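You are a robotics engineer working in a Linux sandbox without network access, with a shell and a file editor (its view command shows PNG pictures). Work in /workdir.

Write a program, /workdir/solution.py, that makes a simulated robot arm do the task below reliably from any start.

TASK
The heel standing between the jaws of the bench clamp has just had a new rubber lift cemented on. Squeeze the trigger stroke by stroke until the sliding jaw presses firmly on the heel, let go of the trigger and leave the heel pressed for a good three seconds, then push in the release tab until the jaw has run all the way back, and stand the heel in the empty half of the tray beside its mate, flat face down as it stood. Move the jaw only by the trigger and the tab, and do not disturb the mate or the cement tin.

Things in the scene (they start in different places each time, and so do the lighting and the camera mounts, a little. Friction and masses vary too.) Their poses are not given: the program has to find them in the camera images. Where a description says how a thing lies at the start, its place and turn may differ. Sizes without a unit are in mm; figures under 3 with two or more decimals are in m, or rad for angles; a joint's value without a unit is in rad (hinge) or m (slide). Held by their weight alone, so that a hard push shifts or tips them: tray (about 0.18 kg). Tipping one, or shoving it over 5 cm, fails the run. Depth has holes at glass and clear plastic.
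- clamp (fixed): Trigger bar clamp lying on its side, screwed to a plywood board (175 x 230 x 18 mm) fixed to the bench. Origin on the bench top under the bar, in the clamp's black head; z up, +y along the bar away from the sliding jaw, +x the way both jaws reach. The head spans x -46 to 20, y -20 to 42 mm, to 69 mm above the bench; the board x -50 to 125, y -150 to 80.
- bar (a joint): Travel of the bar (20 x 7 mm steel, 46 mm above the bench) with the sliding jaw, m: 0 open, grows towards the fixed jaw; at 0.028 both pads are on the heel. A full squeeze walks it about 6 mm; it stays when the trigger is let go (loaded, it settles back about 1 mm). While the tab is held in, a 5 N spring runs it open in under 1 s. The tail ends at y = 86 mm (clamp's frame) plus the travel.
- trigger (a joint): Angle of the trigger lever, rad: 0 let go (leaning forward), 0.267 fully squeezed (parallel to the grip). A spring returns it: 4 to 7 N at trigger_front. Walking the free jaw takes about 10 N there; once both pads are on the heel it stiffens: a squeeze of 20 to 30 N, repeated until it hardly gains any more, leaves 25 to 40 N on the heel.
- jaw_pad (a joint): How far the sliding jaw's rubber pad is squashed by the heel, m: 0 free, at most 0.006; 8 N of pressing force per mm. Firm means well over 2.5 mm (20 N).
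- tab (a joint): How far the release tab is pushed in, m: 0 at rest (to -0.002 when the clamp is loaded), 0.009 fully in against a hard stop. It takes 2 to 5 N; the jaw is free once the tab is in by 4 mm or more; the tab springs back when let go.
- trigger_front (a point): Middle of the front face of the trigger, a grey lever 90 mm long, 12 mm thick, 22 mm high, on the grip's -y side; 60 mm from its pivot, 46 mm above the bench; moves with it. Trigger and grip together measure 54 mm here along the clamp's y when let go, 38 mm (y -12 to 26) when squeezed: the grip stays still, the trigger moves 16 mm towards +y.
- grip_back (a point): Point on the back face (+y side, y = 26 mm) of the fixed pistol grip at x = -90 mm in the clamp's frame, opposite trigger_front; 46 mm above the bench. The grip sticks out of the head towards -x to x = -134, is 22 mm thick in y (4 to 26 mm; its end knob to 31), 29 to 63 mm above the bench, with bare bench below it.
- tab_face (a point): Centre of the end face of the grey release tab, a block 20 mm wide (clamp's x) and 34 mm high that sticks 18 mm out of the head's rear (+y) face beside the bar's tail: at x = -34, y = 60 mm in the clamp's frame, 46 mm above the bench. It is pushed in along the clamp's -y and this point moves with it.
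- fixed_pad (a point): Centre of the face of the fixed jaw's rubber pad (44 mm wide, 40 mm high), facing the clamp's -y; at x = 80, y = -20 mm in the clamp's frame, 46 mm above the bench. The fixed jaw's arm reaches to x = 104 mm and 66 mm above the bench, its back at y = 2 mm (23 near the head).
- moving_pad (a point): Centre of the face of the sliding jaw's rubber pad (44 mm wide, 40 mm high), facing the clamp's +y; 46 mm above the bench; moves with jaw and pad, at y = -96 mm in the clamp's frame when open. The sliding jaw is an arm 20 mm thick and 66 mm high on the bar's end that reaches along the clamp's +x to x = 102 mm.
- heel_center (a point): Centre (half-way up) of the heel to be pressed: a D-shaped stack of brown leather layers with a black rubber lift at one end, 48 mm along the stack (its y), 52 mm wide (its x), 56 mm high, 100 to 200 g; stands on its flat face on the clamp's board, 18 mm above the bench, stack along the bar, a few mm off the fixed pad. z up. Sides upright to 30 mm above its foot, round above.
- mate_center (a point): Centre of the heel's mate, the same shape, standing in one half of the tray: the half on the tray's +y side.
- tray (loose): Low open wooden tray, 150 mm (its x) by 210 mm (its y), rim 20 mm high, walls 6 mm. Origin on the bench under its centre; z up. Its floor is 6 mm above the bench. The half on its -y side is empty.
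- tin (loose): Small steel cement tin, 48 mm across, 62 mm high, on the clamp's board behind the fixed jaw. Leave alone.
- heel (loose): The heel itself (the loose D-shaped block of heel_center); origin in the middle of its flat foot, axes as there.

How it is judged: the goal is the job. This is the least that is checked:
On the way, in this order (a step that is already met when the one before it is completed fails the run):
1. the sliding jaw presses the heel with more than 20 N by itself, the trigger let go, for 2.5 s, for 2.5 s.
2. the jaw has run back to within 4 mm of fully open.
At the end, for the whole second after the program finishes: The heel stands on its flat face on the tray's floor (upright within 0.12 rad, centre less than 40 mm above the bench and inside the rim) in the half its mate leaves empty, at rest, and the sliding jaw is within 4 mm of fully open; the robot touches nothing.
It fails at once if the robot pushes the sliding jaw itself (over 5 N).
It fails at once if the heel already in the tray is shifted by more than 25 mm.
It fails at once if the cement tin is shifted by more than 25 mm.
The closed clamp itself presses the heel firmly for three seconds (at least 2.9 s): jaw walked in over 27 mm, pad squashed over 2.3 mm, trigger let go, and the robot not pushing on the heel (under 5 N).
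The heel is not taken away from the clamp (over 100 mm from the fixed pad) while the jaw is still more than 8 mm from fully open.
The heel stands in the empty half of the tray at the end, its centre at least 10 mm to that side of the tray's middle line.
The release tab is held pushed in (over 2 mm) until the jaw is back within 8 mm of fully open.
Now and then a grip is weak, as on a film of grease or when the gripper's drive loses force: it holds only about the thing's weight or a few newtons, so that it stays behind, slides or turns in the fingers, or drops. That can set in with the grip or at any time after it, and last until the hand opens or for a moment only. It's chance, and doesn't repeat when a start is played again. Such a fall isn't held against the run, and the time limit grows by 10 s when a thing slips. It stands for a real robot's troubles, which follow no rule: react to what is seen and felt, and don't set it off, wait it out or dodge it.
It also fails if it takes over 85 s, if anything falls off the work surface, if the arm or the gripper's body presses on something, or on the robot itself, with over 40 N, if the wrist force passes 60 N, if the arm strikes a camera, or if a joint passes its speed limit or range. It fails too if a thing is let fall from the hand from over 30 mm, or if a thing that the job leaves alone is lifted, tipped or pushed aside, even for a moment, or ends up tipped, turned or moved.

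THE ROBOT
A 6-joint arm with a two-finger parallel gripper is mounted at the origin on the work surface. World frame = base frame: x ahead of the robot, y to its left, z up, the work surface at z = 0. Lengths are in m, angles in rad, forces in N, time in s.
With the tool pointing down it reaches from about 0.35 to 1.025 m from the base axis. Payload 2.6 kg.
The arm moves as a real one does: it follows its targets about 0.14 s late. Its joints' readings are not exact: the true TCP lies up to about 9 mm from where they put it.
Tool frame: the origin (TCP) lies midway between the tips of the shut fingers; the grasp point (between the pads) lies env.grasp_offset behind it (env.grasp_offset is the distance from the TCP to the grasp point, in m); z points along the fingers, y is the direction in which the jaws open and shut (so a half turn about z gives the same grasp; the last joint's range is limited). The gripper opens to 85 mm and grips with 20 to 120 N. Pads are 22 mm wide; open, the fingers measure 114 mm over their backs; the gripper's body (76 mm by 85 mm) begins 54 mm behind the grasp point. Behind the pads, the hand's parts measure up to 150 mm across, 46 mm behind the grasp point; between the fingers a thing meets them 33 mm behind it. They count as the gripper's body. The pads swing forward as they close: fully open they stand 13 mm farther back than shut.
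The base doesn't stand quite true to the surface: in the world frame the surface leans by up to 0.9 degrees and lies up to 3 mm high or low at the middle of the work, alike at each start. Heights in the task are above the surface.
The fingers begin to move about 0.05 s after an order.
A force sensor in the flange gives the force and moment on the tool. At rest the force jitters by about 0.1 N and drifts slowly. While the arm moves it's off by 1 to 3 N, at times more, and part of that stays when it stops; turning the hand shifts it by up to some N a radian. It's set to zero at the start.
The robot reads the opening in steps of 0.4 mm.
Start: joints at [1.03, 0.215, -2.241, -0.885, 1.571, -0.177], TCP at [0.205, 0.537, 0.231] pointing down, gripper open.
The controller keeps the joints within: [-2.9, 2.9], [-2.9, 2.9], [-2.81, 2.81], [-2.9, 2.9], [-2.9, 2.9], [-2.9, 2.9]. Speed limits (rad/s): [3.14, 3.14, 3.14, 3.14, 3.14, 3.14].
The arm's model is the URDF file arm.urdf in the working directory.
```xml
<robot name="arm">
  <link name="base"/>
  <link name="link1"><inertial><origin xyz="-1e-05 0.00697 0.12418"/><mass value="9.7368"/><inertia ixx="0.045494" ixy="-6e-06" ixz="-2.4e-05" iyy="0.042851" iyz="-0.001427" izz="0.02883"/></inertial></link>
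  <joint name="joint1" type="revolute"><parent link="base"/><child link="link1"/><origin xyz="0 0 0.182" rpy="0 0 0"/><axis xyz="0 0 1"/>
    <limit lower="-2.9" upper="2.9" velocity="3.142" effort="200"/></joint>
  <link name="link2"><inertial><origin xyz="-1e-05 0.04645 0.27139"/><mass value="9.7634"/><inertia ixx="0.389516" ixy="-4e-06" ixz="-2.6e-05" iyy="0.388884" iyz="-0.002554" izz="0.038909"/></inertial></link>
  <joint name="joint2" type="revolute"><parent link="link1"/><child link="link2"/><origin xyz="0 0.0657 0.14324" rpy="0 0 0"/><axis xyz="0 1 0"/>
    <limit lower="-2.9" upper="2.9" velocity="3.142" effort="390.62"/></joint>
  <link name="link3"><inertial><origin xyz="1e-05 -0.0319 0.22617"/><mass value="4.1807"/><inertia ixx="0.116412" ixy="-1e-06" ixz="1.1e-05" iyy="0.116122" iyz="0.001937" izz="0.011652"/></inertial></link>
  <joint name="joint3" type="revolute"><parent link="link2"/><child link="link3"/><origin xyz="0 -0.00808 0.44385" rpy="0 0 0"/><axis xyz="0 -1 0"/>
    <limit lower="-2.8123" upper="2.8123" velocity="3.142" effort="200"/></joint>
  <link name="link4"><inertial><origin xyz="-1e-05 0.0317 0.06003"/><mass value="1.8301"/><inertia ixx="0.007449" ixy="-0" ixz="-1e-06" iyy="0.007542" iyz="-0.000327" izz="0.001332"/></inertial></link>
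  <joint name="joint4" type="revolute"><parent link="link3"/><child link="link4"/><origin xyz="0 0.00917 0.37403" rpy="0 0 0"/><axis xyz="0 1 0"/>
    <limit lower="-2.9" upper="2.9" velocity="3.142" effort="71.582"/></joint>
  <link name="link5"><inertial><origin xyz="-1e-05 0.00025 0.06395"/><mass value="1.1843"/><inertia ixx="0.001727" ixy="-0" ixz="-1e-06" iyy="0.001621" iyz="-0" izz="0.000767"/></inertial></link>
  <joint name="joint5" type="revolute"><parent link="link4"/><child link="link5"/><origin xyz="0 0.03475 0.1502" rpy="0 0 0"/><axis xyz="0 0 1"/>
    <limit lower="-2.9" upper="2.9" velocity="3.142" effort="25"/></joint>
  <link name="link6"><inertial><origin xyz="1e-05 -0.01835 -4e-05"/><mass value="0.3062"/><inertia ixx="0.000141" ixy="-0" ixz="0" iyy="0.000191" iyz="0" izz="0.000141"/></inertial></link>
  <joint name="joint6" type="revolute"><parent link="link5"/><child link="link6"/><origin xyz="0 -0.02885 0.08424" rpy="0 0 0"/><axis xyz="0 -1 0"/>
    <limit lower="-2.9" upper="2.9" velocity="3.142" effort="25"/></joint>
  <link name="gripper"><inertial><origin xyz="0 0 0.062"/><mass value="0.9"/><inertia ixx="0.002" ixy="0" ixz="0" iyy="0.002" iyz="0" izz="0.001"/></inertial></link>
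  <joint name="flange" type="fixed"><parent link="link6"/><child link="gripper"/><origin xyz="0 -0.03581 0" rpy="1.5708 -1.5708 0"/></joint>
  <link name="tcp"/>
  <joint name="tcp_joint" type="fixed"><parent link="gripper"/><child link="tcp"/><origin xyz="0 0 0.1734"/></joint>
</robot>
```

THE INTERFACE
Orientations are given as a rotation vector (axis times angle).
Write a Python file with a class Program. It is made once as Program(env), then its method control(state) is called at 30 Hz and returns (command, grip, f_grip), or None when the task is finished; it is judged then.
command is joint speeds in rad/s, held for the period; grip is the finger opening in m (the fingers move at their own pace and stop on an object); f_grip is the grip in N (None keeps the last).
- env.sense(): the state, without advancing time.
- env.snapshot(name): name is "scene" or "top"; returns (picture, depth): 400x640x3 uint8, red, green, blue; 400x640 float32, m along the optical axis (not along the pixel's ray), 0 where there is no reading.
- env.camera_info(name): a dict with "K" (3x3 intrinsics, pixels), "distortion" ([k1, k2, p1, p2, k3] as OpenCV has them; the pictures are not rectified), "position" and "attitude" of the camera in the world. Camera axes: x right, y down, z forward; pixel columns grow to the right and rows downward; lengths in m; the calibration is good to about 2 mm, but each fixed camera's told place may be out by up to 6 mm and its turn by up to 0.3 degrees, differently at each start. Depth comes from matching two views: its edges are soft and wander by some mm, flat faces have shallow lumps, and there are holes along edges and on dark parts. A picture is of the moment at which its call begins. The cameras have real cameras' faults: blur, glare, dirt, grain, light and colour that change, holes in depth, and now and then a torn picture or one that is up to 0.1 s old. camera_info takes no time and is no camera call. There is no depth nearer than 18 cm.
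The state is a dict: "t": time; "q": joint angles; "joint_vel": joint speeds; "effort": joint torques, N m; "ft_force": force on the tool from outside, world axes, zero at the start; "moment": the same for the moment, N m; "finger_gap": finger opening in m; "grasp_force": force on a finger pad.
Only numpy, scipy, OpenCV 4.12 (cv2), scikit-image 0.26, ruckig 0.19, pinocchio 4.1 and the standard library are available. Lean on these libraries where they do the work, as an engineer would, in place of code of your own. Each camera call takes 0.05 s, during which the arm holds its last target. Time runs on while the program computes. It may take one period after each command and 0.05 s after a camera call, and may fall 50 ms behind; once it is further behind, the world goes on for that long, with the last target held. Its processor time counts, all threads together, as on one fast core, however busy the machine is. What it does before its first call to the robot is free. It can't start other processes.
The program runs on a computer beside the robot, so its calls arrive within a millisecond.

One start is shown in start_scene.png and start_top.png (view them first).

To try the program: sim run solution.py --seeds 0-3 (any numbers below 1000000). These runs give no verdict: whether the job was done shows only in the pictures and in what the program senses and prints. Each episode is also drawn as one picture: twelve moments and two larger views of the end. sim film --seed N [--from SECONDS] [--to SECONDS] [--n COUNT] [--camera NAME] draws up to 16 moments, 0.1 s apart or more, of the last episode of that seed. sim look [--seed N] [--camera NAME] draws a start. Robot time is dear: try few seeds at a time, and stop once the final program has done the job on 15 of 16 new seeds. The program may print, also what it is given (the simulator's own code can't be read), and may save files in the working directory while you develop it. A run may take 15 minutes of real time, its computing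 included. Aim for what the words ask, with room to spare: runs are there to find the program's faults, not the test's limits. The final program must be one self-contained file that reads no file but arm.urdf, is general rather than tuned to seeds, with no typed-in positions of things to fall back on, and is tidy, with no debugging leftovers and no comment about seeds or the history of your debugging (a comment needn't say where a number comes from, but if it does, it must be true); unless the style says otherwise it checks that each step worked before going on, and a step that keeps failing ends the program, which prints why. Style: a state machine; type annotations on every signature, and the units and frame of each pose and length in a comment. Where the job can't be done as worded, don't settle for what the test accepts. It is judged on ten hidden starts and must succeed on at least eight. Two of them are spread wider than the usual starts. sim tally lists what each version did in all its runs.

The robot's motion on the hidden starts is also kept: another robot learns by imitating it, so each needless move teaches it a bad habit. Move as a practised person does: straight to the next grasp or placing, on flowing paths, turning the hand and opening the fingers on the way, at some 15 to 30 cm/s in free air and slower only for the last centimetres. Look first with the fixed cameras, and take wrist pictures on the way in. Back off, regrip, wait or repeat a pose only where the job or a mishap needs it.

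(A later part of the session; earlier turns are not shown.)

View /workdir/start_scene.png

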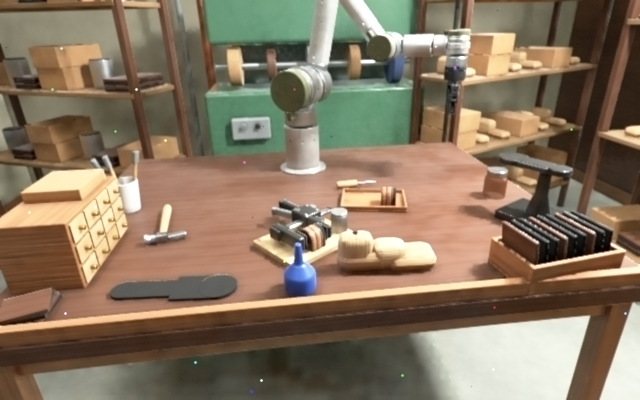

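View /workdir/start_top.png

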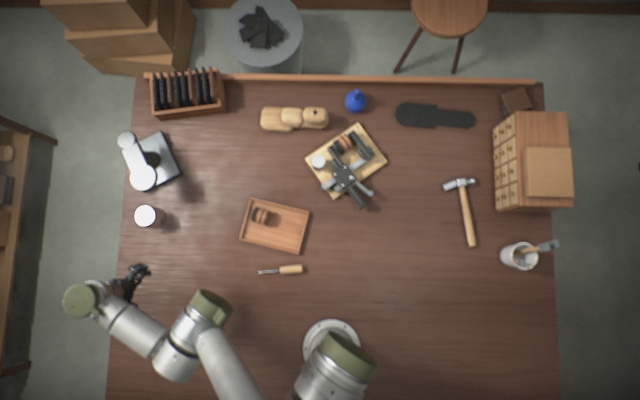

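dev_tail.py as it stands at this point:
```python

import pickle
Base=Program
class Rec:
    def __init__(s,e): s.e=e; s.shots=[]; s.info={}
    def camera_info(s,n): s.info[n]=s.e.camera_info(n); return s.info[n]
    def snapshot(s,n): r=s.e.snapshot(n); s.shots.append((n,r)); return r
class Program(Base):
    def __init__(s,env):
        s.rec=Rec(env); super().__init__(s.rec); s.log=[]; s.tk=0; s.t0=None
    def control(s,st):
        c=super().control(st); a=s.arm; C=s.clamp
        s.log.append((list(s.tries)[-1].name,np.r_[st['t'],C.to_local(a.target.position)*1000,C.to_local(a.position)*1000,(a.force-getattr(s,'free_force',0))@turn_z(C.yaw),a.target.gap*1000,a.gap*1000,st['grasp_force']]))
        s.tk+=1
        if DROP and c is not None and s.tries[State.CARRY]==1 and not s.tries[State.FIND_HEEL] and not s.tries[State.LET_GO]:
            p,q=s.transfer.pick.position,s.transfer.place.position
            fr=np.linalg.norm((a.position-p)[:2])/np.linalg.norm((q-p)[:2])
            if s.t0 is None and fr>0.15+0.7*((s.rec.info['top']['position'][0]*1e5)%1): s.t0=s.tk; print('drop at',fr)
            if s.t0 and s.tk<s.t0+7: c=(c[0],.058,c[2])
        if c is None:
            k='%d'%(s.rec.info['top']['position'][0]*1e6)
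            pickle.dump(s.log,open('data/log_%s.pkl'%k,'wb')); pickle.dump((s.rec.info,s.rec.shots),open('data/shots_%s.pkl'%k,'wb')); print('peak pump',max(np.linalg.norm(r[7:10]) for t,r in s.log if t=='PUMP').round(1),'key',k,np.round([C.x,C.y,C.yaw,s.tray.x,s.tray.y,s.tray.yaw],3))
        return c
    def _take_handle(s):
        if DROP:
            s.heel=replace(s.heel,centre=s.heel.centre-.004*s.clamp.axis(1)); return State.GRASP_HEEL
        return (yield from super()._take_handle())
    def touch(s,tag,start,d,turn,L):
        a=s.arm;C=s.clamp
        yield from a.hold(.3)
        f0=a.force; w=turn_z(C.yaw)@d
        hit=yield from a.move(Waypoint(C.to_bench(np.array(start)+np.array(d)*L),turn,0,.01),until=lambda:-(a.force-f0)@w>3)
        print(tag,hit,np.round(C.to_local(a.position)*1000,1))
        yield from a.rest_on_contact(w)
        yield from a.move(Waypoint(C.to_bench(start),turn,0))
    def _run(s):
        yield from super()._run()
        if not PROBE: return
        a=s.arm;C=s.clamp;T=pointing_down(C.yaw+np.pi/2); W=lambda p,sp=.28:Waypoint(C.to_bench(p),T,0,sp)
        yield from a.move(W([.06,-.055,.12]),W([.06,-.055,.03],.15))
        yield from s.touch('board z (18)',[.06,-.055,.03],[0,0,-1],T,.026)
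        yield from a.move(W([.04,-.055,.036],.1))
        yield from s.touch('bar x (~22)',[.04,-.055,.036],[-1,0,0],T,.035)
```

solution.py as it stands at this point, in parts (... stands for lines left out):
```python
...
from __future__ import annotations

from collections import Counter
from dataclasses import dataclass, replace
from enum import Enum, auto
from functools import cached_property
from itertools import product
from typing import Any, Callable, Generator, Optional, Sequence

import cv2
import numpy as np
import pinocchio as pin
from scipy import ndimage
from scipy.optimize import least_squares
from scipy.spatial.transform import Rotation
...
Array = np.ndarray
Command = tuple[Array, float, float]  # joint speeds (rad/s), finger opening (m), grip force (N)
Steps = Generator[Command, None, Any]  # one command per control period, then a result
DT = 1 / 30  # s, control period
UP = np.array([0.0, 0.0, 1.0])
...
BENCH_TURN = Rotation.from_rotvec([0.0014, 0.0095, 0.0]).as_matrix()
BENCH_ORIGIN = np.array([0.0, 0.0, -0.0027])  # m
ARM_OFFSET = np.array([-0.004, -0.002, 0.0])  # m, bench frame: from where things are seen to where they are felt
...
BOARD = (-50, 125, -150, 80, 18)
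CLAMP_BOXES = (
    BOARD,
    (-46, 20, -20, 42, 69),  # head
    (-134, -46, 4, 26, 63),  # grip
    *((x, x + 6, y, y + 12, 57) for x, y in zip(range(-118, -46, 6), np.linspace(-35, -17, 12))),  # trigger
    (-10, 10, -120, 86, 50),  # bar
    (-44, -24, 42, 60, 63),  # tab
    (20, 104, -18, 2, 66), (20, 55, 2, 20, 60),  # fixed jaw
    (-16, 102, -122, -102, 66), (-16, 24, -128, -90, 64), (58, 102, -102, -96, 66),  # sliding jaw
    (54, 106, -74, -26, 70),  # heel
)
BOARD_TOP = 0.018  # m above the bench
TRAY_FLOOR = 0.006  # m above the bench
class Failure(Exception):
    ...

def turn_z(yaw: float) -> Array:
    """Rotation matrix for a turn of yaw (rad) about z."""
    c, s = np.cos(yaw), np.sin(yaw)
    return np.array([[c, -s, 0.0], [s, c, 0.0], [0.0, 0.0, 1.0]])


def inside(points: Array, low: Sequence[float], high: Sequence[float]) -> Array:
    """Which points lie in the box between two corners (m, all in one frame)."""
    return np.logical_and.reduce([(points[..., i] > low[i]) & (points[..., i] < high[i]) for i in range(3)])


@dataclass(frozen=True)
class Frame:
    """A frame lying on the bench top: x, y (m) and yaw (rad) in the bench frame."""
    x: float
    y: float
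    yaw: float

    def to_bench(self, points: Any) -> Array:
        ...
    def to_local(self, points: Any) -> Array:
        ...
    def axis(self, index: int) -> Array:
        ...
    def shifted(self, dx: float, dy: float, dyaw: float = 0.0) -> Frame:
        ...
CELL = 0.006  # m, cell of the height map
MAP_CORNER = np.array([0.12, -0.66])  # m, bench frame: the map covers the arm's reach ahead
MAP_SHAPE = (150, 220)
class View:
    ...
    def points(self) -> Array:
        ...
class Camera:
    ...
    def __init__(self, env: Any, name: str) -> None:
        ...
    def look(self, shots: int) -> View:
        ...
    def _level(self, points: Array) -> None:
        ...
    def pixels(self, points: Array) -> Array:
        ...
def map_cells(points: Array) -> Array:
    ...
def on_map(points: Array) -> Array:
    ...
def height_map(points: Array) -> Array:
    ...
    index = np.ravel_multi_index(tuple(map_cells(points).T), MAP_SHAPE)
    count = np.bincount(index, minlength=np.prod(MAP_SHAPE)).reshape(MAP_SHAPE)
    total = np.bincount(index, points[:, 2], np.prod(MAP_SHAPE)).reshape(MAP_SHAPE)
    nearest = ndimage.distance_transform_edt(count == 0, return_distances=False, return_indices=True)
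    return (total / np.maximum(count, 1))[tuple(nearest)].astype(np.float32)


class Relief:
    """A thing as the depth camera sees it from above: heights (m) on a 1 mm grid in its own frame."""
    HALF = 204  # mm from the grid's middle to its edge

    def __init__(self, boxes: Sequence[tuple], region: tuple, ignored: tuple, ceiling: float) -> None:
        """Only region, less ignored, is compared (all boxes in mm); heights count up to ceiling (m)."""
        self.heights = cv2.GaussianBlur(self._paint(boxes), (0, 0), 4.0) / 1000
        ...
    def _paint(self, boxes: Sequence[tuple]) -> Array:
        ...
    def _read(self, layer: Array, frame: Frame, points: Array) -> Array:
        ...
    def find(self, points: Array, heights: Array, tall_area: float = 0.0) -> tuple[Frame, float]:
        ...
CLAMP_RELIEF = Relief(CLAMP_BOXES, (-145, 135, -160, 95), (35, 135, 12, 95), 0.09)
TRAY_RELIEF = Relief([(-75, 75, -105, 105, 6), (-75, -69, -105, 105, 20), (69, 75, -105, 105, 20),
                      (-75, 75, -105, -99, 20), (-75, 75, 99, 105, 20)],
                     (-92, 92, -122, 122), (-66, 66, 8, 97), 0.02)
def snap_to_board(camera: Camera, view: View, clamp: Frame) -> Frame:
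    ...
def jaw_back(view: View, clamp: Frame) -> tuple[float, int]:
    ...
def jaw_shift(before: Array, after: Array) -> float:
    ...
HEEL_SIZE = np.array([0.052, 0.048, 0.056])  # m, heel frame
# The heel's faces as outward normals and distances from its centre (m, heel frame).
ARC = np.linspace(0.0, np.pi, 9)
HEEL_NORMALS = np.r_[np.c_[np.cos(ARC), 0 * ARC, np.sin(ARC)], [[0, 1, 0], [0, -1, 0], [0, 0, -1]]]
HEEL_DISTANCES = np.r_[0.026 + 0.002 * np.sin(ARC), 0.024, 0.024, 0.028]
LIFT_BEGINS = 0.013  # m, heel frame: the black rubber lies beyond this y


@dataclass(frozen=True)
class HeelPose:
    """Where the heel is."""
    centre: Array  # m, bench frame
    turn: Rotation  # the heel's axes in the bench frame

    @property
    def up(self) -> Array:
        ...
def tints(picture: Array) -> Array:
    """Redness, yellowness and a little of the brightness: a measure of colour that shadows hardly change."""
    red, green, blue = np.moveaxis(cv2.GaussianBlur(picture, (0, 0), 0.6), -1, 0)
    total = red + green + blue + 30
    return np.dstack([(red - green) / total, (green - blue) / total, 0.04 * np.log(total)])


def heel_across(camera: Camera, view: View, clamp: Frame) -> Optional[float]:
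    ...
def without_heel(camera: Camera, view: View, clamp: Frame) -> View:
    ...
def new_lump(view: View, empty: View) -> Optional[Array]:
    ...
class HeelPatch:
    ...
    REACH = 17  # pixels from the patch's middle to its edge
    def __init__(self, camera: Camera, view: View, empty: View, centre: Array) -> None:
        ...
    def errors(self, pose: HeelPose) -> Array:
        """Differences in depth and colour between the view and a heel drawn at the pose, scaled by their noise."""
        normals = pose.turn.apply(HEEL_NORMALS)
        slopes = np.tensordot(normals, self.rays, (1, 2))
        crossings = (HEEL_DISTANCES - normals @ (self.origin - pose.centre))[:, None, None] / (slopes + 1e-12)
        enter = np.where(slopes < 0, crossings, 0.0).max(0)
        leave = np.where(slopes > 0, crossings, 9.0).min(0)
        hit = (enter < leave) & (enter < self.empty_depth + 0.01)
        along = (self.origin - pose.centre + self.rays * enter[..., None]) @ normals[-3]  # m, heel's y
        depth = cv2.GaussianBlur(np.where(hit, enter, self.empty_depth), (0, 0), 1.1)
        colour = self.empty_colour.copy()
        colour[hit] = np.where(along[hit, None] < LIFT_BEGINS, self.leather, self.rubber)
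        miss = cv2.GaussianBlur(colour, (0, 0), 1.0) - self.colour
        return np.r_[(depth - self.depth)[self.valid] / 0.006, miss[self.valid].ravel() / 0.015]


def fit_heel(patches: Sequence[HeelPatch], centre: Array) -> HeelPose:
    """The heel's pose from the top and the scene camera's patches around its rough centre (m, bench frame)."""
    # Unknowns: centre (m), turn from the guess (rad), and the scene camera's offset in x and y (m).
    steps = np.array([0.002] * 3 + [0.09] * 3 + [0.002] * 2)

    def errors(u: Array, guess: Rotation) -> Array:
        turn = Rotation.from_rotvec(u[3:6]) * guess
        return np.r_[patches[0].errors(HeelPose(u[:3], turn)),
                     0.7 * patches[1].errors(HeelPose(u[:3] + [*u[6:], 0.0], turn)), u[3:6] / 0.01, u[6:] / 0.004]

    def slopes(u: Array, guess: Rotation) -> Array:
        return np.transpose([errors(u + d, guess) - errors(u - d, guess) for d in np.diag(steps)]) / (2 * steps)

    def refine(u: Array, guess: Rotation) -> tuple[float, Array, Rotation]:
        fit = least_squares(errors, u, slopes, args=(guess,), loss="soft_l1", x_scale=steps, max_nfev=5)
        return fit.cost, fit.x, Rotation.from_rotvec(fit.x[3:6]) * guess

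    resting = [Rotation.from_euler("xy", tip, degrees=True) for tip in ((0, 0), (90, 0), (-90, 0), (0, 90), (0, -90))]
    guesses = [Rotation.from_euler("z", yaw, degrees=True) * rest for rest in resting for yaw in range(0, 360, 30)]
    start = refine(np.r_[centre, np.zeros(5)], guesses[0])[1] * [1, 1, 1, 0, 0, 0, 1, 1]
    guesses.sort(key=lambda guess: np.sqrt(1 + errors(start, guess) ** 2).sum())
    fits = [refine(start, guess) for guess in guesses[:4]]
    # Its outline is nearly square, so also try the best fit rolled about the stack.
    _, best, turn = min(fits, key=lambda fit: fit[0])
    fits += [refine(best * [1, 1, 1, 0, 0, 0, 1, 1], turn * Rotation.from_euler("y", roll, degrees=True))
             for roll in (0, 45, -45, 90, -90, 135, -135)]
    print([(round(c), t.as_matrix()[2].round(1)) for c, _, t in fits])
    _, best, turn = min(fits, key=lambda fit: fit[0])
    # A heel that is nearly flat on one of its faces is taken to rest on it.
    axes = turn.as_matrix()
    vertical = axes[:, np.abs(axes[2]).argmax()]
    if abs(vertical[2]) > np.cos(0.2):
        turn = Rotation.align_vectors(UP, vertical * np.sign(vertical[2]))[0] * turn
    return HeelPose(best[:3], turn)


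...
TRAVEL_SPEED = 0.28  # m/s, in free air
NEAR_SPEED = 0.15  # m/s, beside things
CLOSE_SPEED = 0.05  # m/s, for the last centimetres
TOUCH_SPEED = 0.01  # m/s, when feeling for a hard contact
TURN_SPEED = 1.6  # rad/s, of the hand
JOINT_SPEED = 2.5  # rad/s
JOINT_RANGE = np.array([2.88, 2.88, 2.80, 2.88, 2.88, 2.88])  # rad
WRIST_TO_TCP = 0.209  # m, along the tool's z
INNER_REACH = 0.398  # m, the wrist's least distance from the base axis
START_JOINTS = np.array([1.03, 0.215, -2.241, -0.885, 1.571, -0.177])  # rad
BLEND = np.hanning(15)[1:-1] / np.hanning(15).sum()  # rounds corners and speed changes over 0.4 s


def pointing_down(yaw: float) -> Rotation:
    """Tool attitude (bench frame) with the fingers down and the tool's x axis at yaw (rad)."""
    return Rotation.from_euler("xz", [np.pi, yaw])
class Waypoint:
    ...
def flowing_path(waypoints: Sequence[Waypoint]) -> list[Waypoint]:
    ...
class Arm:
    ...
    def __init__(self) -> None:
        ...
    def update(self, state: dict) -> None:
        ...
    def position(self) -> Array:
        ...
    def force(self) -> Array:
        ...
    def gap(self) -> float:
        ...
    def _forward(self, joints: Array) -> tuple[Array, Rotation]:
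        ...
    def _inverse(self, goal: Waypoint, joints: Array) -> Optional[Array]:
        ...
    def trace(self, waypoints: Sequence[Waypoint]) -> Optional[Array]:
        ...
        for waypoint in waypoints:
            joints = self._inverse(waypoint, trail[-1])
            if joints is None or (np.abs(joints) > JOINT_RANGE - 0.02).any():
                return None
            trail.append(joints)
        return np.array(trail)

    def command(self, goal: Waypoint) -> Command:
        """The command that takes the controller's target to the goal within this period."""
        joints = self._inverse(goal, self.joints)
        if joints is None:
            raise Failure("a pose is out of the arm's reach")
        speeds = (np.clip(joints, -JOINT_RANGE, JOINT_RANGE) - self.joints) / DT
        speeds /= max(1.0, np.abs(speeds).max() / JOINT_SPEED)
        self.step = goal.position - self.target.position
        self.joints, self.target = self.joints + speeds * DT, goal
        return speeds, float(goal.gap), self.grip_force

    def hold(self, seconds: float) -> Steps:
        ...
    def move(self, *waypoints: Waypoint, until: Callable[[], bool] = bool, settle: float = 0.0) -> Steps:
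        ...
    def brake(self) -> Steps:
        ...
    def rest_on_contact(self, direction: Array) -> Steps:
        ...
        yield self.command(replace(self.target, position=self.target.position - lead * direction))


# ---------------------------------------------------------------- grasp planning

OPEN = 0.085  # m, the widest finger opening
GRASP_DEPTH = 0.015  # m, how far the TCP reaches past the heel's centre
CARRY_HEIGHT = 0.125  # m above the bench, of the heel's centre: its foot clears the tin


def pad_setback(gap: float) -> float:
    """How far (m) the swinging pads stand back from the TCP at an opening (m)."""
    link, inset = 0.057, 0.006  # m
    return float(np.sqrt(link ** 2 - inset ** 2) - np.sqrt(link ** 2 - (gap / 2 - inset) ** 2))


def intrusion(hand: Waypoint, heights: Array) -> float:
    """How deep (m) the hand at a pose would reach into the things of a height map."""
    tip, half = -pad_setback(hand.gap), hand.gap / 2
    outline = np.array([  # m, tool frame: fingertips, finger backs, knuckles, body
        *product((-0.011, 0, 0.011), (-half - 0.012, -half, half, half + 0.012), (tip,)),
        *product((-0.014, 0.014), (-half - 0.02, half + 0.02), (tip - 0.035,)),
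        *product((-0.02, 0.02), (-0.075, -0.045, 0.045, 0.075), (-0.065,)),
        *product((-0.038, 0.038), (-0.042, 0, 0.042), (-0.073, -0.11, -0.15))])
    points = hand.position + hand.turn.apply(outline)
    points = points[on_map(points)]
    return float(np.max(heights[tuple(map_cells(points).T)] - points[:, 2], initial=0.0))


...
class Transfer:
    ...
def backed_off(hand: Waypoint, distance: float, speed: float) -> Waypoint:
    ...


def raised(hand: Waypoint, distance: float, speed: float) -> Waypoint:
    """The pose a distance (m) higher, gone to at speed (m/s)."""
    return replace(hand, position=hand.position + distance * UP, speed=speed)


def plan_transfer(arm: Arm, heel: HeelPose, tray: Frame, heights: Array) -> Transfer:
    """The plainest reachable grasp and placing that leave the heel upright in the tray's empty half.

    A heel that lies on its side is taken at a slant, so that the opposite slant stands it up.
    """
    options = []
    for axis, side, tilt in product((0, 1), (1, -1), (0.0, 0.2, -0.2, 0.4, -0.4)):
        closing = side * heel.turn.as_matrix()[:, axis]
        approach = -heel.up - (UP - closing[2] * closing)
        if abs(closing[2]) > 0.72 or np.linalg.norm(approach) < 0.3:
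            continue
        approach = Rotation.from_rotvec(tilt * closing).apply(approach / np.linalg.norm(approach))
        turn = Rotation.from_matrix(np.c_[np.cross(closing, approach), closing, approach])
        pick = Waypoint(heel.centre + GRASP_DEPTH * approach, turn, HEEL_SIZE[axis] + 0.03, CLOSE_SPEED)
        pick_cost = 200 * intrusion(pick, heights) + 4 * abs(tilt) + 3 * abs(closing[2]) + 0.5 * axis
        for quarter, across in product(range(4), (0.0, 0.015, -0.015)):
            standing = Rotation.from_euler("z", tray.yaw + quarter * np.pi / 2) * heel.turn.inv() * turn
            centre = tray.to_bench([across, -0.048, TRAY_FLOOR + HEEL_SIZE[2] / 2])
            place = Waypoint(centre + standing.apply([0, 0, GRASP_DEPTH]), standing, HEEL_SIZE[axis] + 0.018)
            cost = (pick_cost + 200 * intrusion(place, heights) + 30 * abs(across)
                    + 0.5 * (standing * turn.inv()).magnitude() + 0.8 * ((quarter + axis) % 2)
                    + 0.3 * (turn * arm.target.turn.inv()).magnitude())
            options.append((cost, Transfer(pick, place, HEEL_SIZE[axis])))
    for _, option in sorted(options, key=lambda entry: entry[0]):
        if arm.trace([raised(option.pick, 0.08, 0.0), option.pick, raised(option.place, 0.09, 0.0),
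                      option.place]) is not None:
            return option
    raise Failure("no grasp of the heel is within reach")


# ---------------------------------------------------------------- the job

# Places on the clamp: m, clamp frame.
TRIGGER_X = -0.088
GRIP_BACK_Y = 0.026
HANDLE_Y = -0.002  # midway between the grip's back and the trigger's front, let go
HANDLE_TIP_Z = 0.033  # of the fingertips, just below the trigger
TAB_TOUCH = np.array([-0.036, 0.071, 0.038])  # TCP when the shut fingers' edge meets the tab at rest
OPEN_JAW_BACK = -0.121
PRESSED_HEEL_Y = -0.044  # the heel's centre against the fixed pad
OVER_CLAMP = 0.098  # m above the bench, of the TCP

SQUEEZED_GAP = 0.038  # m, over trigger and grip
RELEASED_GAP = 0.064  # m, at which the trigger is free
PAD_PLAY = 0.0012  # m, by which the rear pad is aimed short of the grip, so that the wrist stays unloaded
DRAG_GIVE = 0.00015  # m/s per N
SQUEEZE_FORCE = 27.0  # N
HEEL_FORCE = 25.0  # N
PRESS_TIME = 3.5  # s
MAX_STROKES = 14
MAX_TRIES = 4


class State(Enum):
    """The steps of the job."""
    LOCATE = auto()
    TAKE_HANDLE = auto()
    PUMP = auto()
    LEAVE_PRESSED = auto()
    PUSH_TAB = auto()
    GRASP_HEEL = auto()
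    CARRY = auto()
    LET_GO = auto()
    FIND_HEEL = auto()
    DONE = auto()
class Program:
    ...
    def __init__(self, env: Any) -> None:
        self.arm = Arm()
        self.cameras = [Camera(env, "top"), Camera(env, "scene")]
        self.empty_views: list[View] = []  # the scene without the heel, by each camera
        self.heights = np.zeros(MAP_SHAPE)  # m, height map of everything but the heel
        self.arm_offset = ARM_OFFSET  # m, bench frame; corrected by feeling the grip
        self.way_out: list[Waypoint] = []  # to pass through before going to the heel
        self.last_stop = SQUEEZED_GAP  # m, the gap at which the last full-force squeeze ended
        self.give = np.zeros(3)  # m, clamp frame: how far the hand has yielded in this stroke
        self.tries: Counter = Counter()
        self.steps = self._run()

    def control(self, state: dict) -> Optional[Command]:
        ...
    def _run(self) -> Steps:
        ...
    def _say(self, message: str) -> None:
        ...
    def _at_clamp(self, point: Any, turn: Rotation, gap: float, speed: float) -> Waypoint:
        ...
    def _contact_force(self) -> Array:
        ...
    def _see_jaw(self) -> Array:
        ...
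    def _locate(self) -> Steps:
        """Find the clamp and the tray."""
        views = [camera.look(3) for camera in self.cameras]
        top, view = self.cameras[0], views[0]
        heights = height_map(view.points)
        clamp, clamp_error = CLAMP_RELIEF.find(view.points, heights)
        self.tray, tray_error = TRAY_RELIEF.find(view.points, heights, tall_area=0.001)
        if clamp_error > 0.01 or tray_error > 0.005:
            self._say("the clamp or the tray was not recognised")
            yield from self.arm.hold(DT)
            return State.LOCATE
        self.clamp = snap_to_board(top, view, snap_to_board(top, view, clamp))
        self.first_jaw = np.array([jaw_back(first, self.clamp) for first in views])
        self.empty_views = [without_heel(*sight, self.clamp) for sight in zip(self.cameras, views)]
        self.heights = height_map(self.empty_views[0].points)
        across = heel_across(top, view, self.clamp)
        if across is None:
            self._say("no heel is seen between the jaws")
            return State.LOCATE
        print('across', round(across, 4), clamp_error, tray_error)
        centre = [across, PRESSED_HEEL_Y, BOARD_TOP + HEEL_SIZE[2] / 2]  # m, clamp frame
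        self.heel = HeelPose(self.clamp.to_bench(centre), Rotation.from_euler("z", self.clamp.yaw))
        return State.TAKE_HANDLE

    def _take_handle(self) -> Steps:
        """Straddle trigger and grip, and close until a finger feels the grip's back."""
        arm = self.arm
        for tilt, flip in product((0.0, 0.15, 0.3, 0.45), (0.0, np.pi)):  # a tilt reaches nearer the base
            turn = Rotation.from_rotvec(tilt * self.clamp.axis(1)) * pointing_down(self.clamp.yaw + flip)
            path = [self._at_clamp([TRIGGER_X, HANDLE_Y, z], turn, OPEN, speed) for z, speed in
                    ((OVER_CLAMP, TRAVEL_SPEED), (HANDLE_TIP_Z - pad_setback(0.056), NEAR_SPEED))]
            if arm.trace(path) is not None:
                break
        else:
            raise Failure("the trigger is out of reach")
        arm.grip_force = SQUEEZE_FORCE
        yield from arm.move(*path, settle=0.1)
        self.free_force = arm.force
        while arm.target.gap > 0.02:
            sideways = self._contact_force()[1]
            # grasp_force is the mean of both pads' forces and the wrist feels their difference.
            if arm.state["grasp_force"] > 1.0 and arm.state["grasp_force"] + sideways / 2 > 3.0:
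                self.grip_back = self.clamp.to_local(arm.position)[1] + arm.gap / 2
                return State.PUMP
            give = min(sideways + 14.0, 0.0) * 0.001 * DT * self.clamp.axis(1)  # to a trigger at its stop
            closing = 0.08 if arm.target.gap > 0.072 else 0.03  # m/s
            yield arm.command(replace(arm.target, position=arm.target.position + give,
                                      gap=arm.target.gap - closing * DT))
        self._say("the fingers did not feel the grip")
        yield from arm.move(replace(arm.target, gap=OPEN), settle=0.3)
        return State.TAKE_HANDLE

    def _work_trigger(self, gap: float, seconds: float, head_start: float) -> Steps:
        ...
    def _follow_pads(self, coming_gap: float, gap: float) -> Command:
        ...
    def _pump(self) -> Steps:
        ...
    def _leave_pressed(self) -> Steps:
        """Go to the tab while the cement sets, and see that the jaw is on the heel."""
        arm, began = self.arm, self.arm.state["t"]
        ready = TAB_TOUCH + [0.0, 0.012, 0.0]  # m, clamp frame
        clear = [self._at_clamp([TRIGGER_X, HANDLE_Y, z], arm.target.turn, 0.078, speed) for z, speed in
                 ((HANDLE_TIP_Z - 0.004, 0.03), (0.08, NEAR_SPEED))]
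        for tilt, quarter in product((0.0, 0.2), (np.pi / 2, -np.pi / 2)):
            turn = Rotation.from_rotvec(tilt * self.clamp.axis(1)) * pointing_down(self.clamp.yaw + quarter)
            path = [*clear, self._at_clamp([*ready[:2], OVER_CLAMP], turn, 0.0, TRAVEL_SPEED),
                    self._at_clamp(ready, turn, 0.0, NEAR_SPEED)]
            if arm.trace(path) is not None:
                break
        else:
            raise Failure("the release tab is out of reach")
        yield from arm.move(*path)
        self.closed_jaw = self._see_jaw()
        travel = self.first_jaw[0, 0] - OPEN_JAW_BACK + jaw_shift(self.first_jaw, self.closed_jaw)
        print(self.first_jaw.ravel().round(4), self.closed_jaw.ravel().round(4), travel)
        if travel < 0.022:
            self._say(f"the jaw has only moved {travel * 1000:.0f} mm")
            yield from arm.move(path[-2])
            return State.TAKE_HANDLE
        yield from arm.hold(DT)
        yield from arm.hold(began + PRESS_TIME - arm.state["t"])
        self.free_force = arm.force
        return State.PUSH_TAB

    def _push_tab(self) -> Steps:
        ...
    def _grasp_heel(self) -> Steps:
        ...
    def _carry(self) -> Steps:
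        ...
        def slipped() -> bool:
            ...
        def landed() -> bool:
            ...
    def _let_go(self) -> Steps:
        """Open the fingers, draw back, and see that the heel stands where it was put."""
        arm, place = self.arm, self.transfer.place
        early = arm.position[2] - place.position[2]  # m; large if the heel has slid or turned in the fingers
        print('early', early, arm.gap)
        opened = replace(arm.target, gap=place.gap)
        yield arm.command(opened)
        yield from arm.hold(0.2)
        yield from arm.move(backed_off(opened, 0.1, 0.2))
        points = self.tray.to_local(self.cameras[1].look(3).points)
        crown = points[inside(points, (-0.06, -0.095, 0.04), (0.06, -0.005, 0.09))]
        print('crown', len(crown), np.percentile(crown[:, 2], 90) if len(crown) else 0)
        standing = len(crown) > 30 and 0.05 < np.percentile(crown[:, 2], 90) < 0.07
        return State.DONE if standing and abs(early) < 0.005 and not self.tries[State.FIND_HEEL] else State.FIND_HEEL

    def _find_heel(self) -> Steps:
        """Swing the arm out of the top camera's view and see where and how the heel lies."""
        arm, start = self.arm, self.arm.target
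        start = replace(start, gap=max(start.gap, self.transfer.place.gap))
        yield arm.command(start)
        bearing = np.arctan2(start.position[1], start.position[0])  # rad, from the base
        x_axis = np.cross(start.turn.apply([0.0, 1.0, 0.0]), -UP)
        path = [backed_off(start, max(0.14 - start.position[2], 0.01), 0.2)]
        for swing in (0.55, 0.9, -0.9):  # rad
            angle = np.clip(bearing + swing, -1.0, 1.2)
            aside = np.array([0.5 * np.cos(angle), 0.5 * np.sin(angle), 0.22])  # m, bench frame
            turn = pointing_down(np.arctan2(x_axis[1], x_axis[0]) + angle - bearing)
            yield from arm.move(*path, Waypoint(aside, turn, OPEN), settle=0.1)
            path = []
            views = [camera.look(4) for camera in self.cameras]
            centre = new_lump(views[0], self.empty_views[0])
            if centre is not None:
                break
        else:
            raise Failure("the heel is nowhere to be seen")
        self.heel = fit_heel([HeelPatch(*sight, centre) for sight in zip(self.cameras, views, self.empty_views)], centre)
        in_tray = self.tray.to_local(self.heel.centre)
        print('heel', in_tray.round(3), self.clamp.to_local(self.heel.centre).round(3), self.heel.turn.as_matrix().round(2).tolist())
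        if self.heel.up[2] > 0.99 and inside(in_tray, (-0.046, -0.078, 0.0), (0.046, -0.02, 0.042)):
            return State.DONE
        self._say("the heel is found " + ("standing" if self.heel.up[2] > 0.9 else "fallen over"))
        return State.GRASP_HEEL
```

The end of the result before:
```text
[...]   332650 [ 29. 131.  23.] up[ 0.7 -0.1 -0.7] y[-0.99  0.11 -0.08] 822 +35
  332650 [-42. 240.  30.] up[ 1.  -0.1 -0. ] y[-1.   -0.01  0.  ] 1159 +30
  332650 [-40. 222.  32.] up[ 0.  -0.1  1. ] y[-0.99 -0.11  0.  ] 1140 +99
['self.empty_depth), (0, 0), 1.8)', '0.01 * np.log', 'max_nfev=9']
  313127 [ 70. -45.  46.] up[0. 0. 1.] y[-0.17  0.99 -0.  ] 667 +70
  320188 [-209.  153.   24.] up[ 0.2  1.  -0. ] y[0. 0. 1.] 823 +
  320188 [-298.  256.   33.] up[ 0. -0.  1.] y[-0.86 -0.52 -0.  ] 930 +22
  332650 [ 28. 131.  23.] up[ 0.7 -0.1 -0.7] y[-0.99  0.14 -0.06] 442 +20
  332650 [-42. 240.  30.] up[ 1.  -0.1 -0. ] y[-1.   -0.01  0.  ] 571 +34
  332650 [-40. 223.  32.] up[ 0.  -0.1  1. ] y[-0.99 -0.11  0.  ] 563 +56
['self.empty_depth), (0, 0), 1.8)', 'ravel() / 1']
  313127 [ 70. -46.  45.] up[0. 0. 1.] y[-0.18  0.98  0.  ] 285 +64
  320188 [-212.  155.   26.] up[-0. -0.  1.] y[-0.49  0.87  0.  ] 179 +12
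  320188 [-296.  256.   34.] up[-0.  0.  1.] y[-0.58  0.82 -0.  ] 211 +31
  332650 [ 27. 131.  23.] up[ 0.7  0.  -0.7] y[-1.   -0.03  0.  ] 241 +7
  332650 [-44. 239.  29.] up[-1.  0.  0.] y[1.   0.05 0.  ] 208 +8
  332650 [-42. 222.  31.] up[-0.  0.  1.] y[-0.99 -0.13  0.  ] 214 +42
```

```bash
cd /workdir; python3 - <<'E'
import re
s=open('p1b.py').read()
s=s.replace("self.empty_depth), (0, 0), 1.1)","self.empty_depth), (0, 0), 1.9)").replace("0.04 * np.log","0.02 * np.log").replace("ravel() / 0.015","ravel() / 0.018")
s=s.replace("    return HeelPose(best[:3], turn)","    return HeelPose(np.r_[best[:2], max(best[2], HEEL_SIZE.min() / 2)], turn)")
s=s.replace("    fits = [refine(start, guess) for guess in guesses[:4]]\n","""    on_end = [guess for guess in guesses if abs(guess.as_matrix()[2, 1]) > 0.5]
    level = [guess for guess in guesses if abs(guess.as_matrix()[2, 1]) < 0.5]
    fits = [refine(start, guess) for guess in on_end[:3] + level[:3]]
""")
open('p1b.py','w').write(s)

s=open('p2.py').read()
a=s.index("    def trace");b=s.index("    def command")
s=s[:a]+'''    def reaches(self, waypoints: Sequence[Waypoint], heights: Array) -> bool:
        """Whether the waypoints can be reached in turn with the wrist clear of a height map (m)."""
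        joints = self.joints
        for waypoint in waypoints:
            joints = self._inverse(waypoint, joints)
            if joints is None or (np.abs(joints) > JOINT_RANGE - 0.02).any():
                return False
            wrist = (np.array([self.data.oMi[i].translation for i in (4, 5, 6)]) - BENCH_ORIGIN) @ BENCH_TURN
            if intrusion((wrist[:, None] + WRIST_UNDERSIDE).reshape(-1, 3), heights) > 0:
                return False
        return True

'''+s[b:]
s=s.replace("START_JOINTS = np","WRIST_UNDERSIDE = np.array([*product((-0.045, 0, 0.045), (-0.045, 0, 0.045), (-0.075,))])  # m, from each joint\nSTART_JOINTS = np")
open('p2.py','w').write(s)

s=open('p1.py').read()
s=s.replace("class Relief:",'''def intrusion(points: Array, heights: Array) -> float:
    """How deep (m) points (m, bench frame) reach into the things of a height map; 0 if they are clear."""
    cells = np.clip(map_cells(points), 0, np.array(MAP_SHAPE) - 1)
    return float(np.max(heights[tuple(cells.T)] - points[:, 2], initial=0.0))


class Relief:''')
open('p1.py','w').write(s)

s=open('p3.py').read()
s=s.replace("def intrusion(hand","def hand_intrusion(hand")
a=s.index("    points = hand.position + hand.turn.apply(outline)");b=s.index("@dataclass(frozen=True)\nclass Transfer")
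s=s[:a]+"    return intrusion(hand.position + hand.turn.apply(outline), heights)\n\n\n"+s[b:]
s=s.replace("arm.trace(path) is not None","arm.reaches(path, self.heights)")
s=s.replace("        self.heights = height_map(self.empty_views[0].points)\n","        things = self.empty_views[0].points\n        self.heights = height_map(things[things[:, 2] < ARM_HEIGHT])\n")
s=s.replace("CARRY_HEIGHT = ","ARM_HEIGHT = 0.2  # m above the bench: what the first view shows above this is not taken for an obstacle\nCARRY_HEIGHT = ")
a=s.index("def plan_transfer");b=s.index("# ---------------------------------------------------------------- the job")
s=s[:a]+'''def grasps(heel: HeelPose) -> Iterator[tuple[float, Waypoint, float, Array]]:
    """Ways to take the heel: cost, pose, width (m), and the direction (bench frame) that is to end up on top.

    A fallen heel is taken at a slant, so that the opposite slant stands it up. Failing that, it is
    taken from above and laid down as it lies, to be stood up by the next grasp.
    """
    for axis, side, stand_up in product((0, 1), (1, -1), (True, False)):
        closing = side * heel.turn.as_matrix()[:, axis]
        if abs(closing[2]) > 0.72 or (not stand_up and heel.up[2] > 0.7):
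            continue
        above = (UP - closing[2] * closing) / np.sqrt(1 - closing[2] ** 2)
        lean = np.clip(np.arctan2(np.cross(above, heel.up) @ closing, above @ heel.up), -1.8, 1.8) * stand_up  # rad
        top = Rotation.from_rotvec(lean * closing).apply(above)
        for tilt in (0.0, 0.2, -0.2, 0.4, -0.4):  # rad
            approach = -Rotation.from_rotvec((lean / 2 + tilt) * closing).apply(above)
            turn = Rotation.from_matrix(np.c_[np.cross(closing, approach), closing, approach])
            pick = Waypoint(heel.centre + GRASP_DEPTH * approach, turn, HEEL_SIZE[axis] + 0.03, CLOSE_SPEED)
            yield 4 * abs(tilt) + 3 * abs(closing[2]) + 1.5 * axis + 8 * (not stand_up), pick, HEEL_SIZE[axis], top


def plan_transfer(arm: Arm, heel: HeelPose, tray: Frame, heights: Array) -> Transfer:
    """The plainest grasp and placing in the tray's empty half that are clear and within reach."""
    options = []
    for grasp_cost, pick, width, top in grasps(heel):
        blocked = hand_intrusion(pick, heights)
        if blocked > 0.02:
            continue
        grasp_cost += 500 * blocked + 0.3 * (pick.turn * arm.target.turn.inv()).magnitude()
        righted = Rotation.align_vectors(UP, top)[0] * pick.turn
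        closing = righted.apply([0.0, 1.0, 0.0])
        for quarter, across in product(range(4), (0.0, 0.015, -0.015)):
            turn = Rotation.from_euler("z", tray.yaw + quarter * np.pi / 2 - bearing(closing)) * righted
            centre = tray.to_bench([across, PLACE_Y, TRAY_FLOOR + HEEL_SIZE[2] / 2])
            place = Waypoint(centre + turn.apply([0.0, 0.0, GRASP_DEPTH]), turn, width + 0.018)
            change = turn * pick.turn.inv()
            # A heel left lying can best be stood up if its top points away from the base.
            outward = change.apply(heel.up)[:2] @ centre[:2] / np.linalg.norm(centre[:2])
            cost = (grasp_cost + 500 * hand_intrusion(place, heights) + 30 * abs(across)
                    + 0.5 * change.magnitude() + quarter % 2 - 2 * outward)
            options.append((cost, Transfer(pick, place, width)))
    for _, option in sorted(options, key=lambda entry: entry[0]):
        pick, place = option.pick, option.place
        if arm.reaches([backed_off(pick, 0.07, NEAR_SPEED), pick, raised(place, 0.09, NEAR_SPEED), place], heights):
            return option
    raise Failure("no grasp of the heel is clear and within reach")


'''+s[b:]
s=s.replace("CARRY_HEIGHT = ","PLACE_Y = -0.048  # m, tray frame: the middle of the empty half\nCARRY_HEIGHT = ")
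s=s.replace("MAX_TRIES = 4","MAX_TRIES = 5").replace("PRESS_TIME = 3.5  # s","PRESS_TIME = 3.2  # s, from letting go of the trigger to setting off towards the tab")
s=s.replace("        bearing = np.arctan2(start.position[1], start.position[0])  # rad, from the base\n","").replace("np.clip(bearing + swing","np.clip(bearing(start.position) + swing").replace("np.arctan2(x_axis[1], x_axis[0]) + angle - bearing)","bearing(x_axis) + angle - bearing(start.position))")
s=s.replace("not self.tries[State.FIND_HEEL] else","not self.has_fallen else")
s=s.replace("        self.tries: Counter","        self.has_fallen = False  # whether the heel may have tumbled since it stood in the clamp\n        self.tries: Counter")
s=s.replace('''        self._say("the heel is found " +''','''        in_clamp = self.clamp.to_local(self.heel.centre)
        as_it_stood = Rotation.from_euler("z", self.clamp.yaw)
        if (inside(in_clamp, (0.06, -0.06, 0.0), (0.1, -0.035, 0.055))
                and (self.heel.turn * as_it_stood.inv()).magnitude() < 0.3):
            self._say("the heel has stayed in the clamp")
            self.heel = HeelPose(np.r_[self.heel.centre[:2], BOARD_TOP + HEEL_SIZE[2] / 2], as_it_stood)
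            return State.GRASP_HEEL
        self.has_fallen = True
        self._say("the heel is found " +''')
s=s.replace("        yield from arm.hold(DT)\n        yield from arm.hold(began","        self._say(f\"the jaw stands {travel * 1000:.0f} mm in\")\n        yield from arm.hold(DT)\n        yield from arm.hold(began")
open('p3.py','w').write(s)
s=open('p1.py').read()
s=s.replace("def inside(",'''def bearing(vector: Array) -> float:
    """Angle (rad) of a vector about z, from the x axis."""
    return float(np.arctan2(vector[1], vector[0]))


def inside(''').replace("Generator, Optional","Generator, Iterator, Optional")
open('p1.py','w').write(s)
s=open('dev_tail.py').read()
s=s.replace("pickle.dump((s.rec.info,s.rec.shots),","pickle.dump((s.rec.info,s.rec.shots[:36 if DROP else 0]),").replace("'peak pump',max(np.linalg.norm(r[7:10]) for t,r in s.log if t=='PUMP').round(1),","")
open('dev_tail.py','w').write(s)
E
cat > mk.sh <<'E'
cat p1.py p1b.py p2.py p3.py | grep -vP '^\s+print\((?!f"\{self.arm)' > solution.py
(cat p1.py p1b.py p2.py p3.py | grep -v 'print(\[(round'; echo "PROBE=${1:-0}"; echo "DROP=${2:-0}"; cat dev_tail.py) > dev.py
E
sh mk.sh 0 1; sim run dev.py --seeds 13-15; sh mk.sh 0 0; sim run dev.py --seeds 1
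```

```text
seed 13: ran (48.07 s, 2.32 s of it while the program computed)
  peaks (forces smoothed over 0.04 s; joint_speed as a share of its limit): {'wrist_N': 52.27, 'joint_speed': 0.56}
  printed:
    across 0.0775 0.004748762231814878 0.002759250907032477
    drop at 0.5825636812072696
      7.0 s  the heel has slipped from the fingers
    heel [ 0.156 -0.141  0.03 ] [0.102 0.252 0.03 ] [[-0.36, 0.0, 0.93], [-0.93, 0.0, -0.36], [0.0, -1.0, 0.0]]
      9.2 s  the heel is found fallen over
    early 0.0035671431850381047 0.05018
    crown 159 0.053671115333457274
    heel [ 0.002 -0.055  0.029] [-0.046  0.347  0.029] [[0.0, -1.0, 0.02], [-0.0, 0.02, 1.0], [-1.0, -0.0, -0.0]]
     20.4 s  the heel is found fallen over
     24.7 s  the heel has slipped from the fingers
    heel [-0.002 -0.058  0.03 ] [-0.051  0.345  0.03 ] [[0.0, -1.0, 0.01], [0.0, 0.01, 1.0], [-1.0, 0.0, 0.0]]
     26.9 s  the heel is found fallen over
    early 0.005053484137248317 0.047478
    crown 137 0.05640325415518295
    heel [-0.002 -0.045  0.028] [-0.05   0.357  0.028] [[0.04, -0.99, 0.14], [0.98, 0.06, 0.18], [-0.18, 0.13, 0.97]]
     36.5 s  the heel is found standing
    early 0.008356449872680496 0.052496
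    crown 135 0.05453665403958981
    heel [ 0.002 -0.053  0.029] [-0.047  0.349  0.029] [[0.0, -0.87, -0.49], [0.0, 0.49, -0.87], [1.0, 0.0, 0.0]]
     45.9 s  the heel is found fallen over
     45.9 s  giving up at GRASP_HEEL: it has been tried 5 times
    key 347475 [ 0.626 -0.004 -0.001  0.58   0.398 -0.058]
seed 14: ran (21.57 s, 1.02 s of it while the program computed)
  peaks (forces smoothed over 0.04 s; joint_speed as a share of its limit): {'wrist_N': 8.24, 'joint_speed': 0.27}
  printed:
    across 0.083 0.005120643370662355 0.0025539840657802016
    drop at 0.6708214152348655
      7.6 s  the heel has slipped from the fingers
    heel [ 0.013 -0.139  0.026] [0.183 0.294 0.026] [[1.0, -0.02, 0.0], [0.02, 1.0, 0.0], [-0.0, -0.0, 1.0]]
      9.9 s  the heel is found standing
    early -0.0013372333368744695 0.051724
    crown 145 0.05293731630285574
    heel [-0.    -0.049  0.032] [0.191 0.384 0.032] [[1.0, -0.08, 0.0], [0.08, 1.0, 0.0], [-0.0, -0.0, 1.0]]
     19.6 s  done: the heel stands in the tray
    key 344257 [ 0.503 -0.218  0.242  0.597  0.249 -0.001]
seed 15: stopped at 13.03 s: the force at the wrist passed 60 N (13.03 s, 0.56 s of it while the program computed)
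  peaks (forces smoothed over 0.04 s; joint_speed as a share of its limit): {'wrist_N': 60.06, 'joint_speed': 0.39}
  printed:
    across 0.0815 0.005451755554209263 0.002934330397657201
    drop at 0.5604947137722135
      7.3 s  the heel has slipped from the fingers
    heel [-0.053 -0.141  0.025] [-0.118  0.338  0.025] [[0.0, 0.09, 1.0], [0.0, -1.0, 0.09], [1.0, 0.0, -0.0]]
      9.4 s  the heel is found fallen over
seed 13 drawn, picture: /workdir/pics/film_20_13.png
seed 14 drawn, picture: /workdir/pics/film_20_14.png
seed 15 drawn, picture: /workdir/pics/film_20_15.png
3 run
seed 1: ran (28.79 s, 0.17 s of it while the program computed)
  peaks (forces smoothed over 0.04 s; joint_speed as a share of its limit): {'wrist_N': 30.27, 'joint_speed': 0.46}
  printed:
    across 0.0745 0.0054546825868397675 0.0026616509406857344
    1 0.037442 27.15285748243332 [ 0.9 11.   2.3] 0.02228583092639096
    2 0.037442 29.65127170085907 [-2.1 -1.1  3. ] 0.022039302473086518
    3 0.037442 29.30417686700821 [-2.3 -2.   3.6] 0.022080720215457417
    4 0.037442 26.34458899497986 [-5.  -1.5  6.2] 0.022102641794503497
    5 0.043618 25.168894613161683 [-7.8 -2.2  9.2] 0.02207007568188532
    6 0.04632 25.170536041259766 [-3.5 -4.5  6.3] 0.02216965165095221
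    7 0.047478 24.476919248700142 [-4.   1.  11.5] 0.02218069387368863
     14.1 s  the trigger gains no more after 7 strokes
    shift [0.0214 0.027 ] [1.   0.94]
    [-1.136e-01  4.300e+02 -1.185e-01  4.480e+02] [-9.22e-02  4.30e+02 -9.16e-02  4.21e+02] 0.03158748313421068
     16.3 s  the jaw stands 32 mm in
    tab [-0.03608096  0.06169789  0.03773925]
    shift [-0.0284 -0.0361] [0.99 0.88]
     19.4 s  the jaw has run back 32 mm
    early 0.0011837191256145324 0.051338
    crown 170 0.05749254136409438
     27.3 s  done: the heel stands in the tray
    key 313127 [ 0.502 -0.166  0.154  0.548  0.4   -0.021]
seed 1 drawn, picture: /workdir/pics/film_21_1.png
1 run
```

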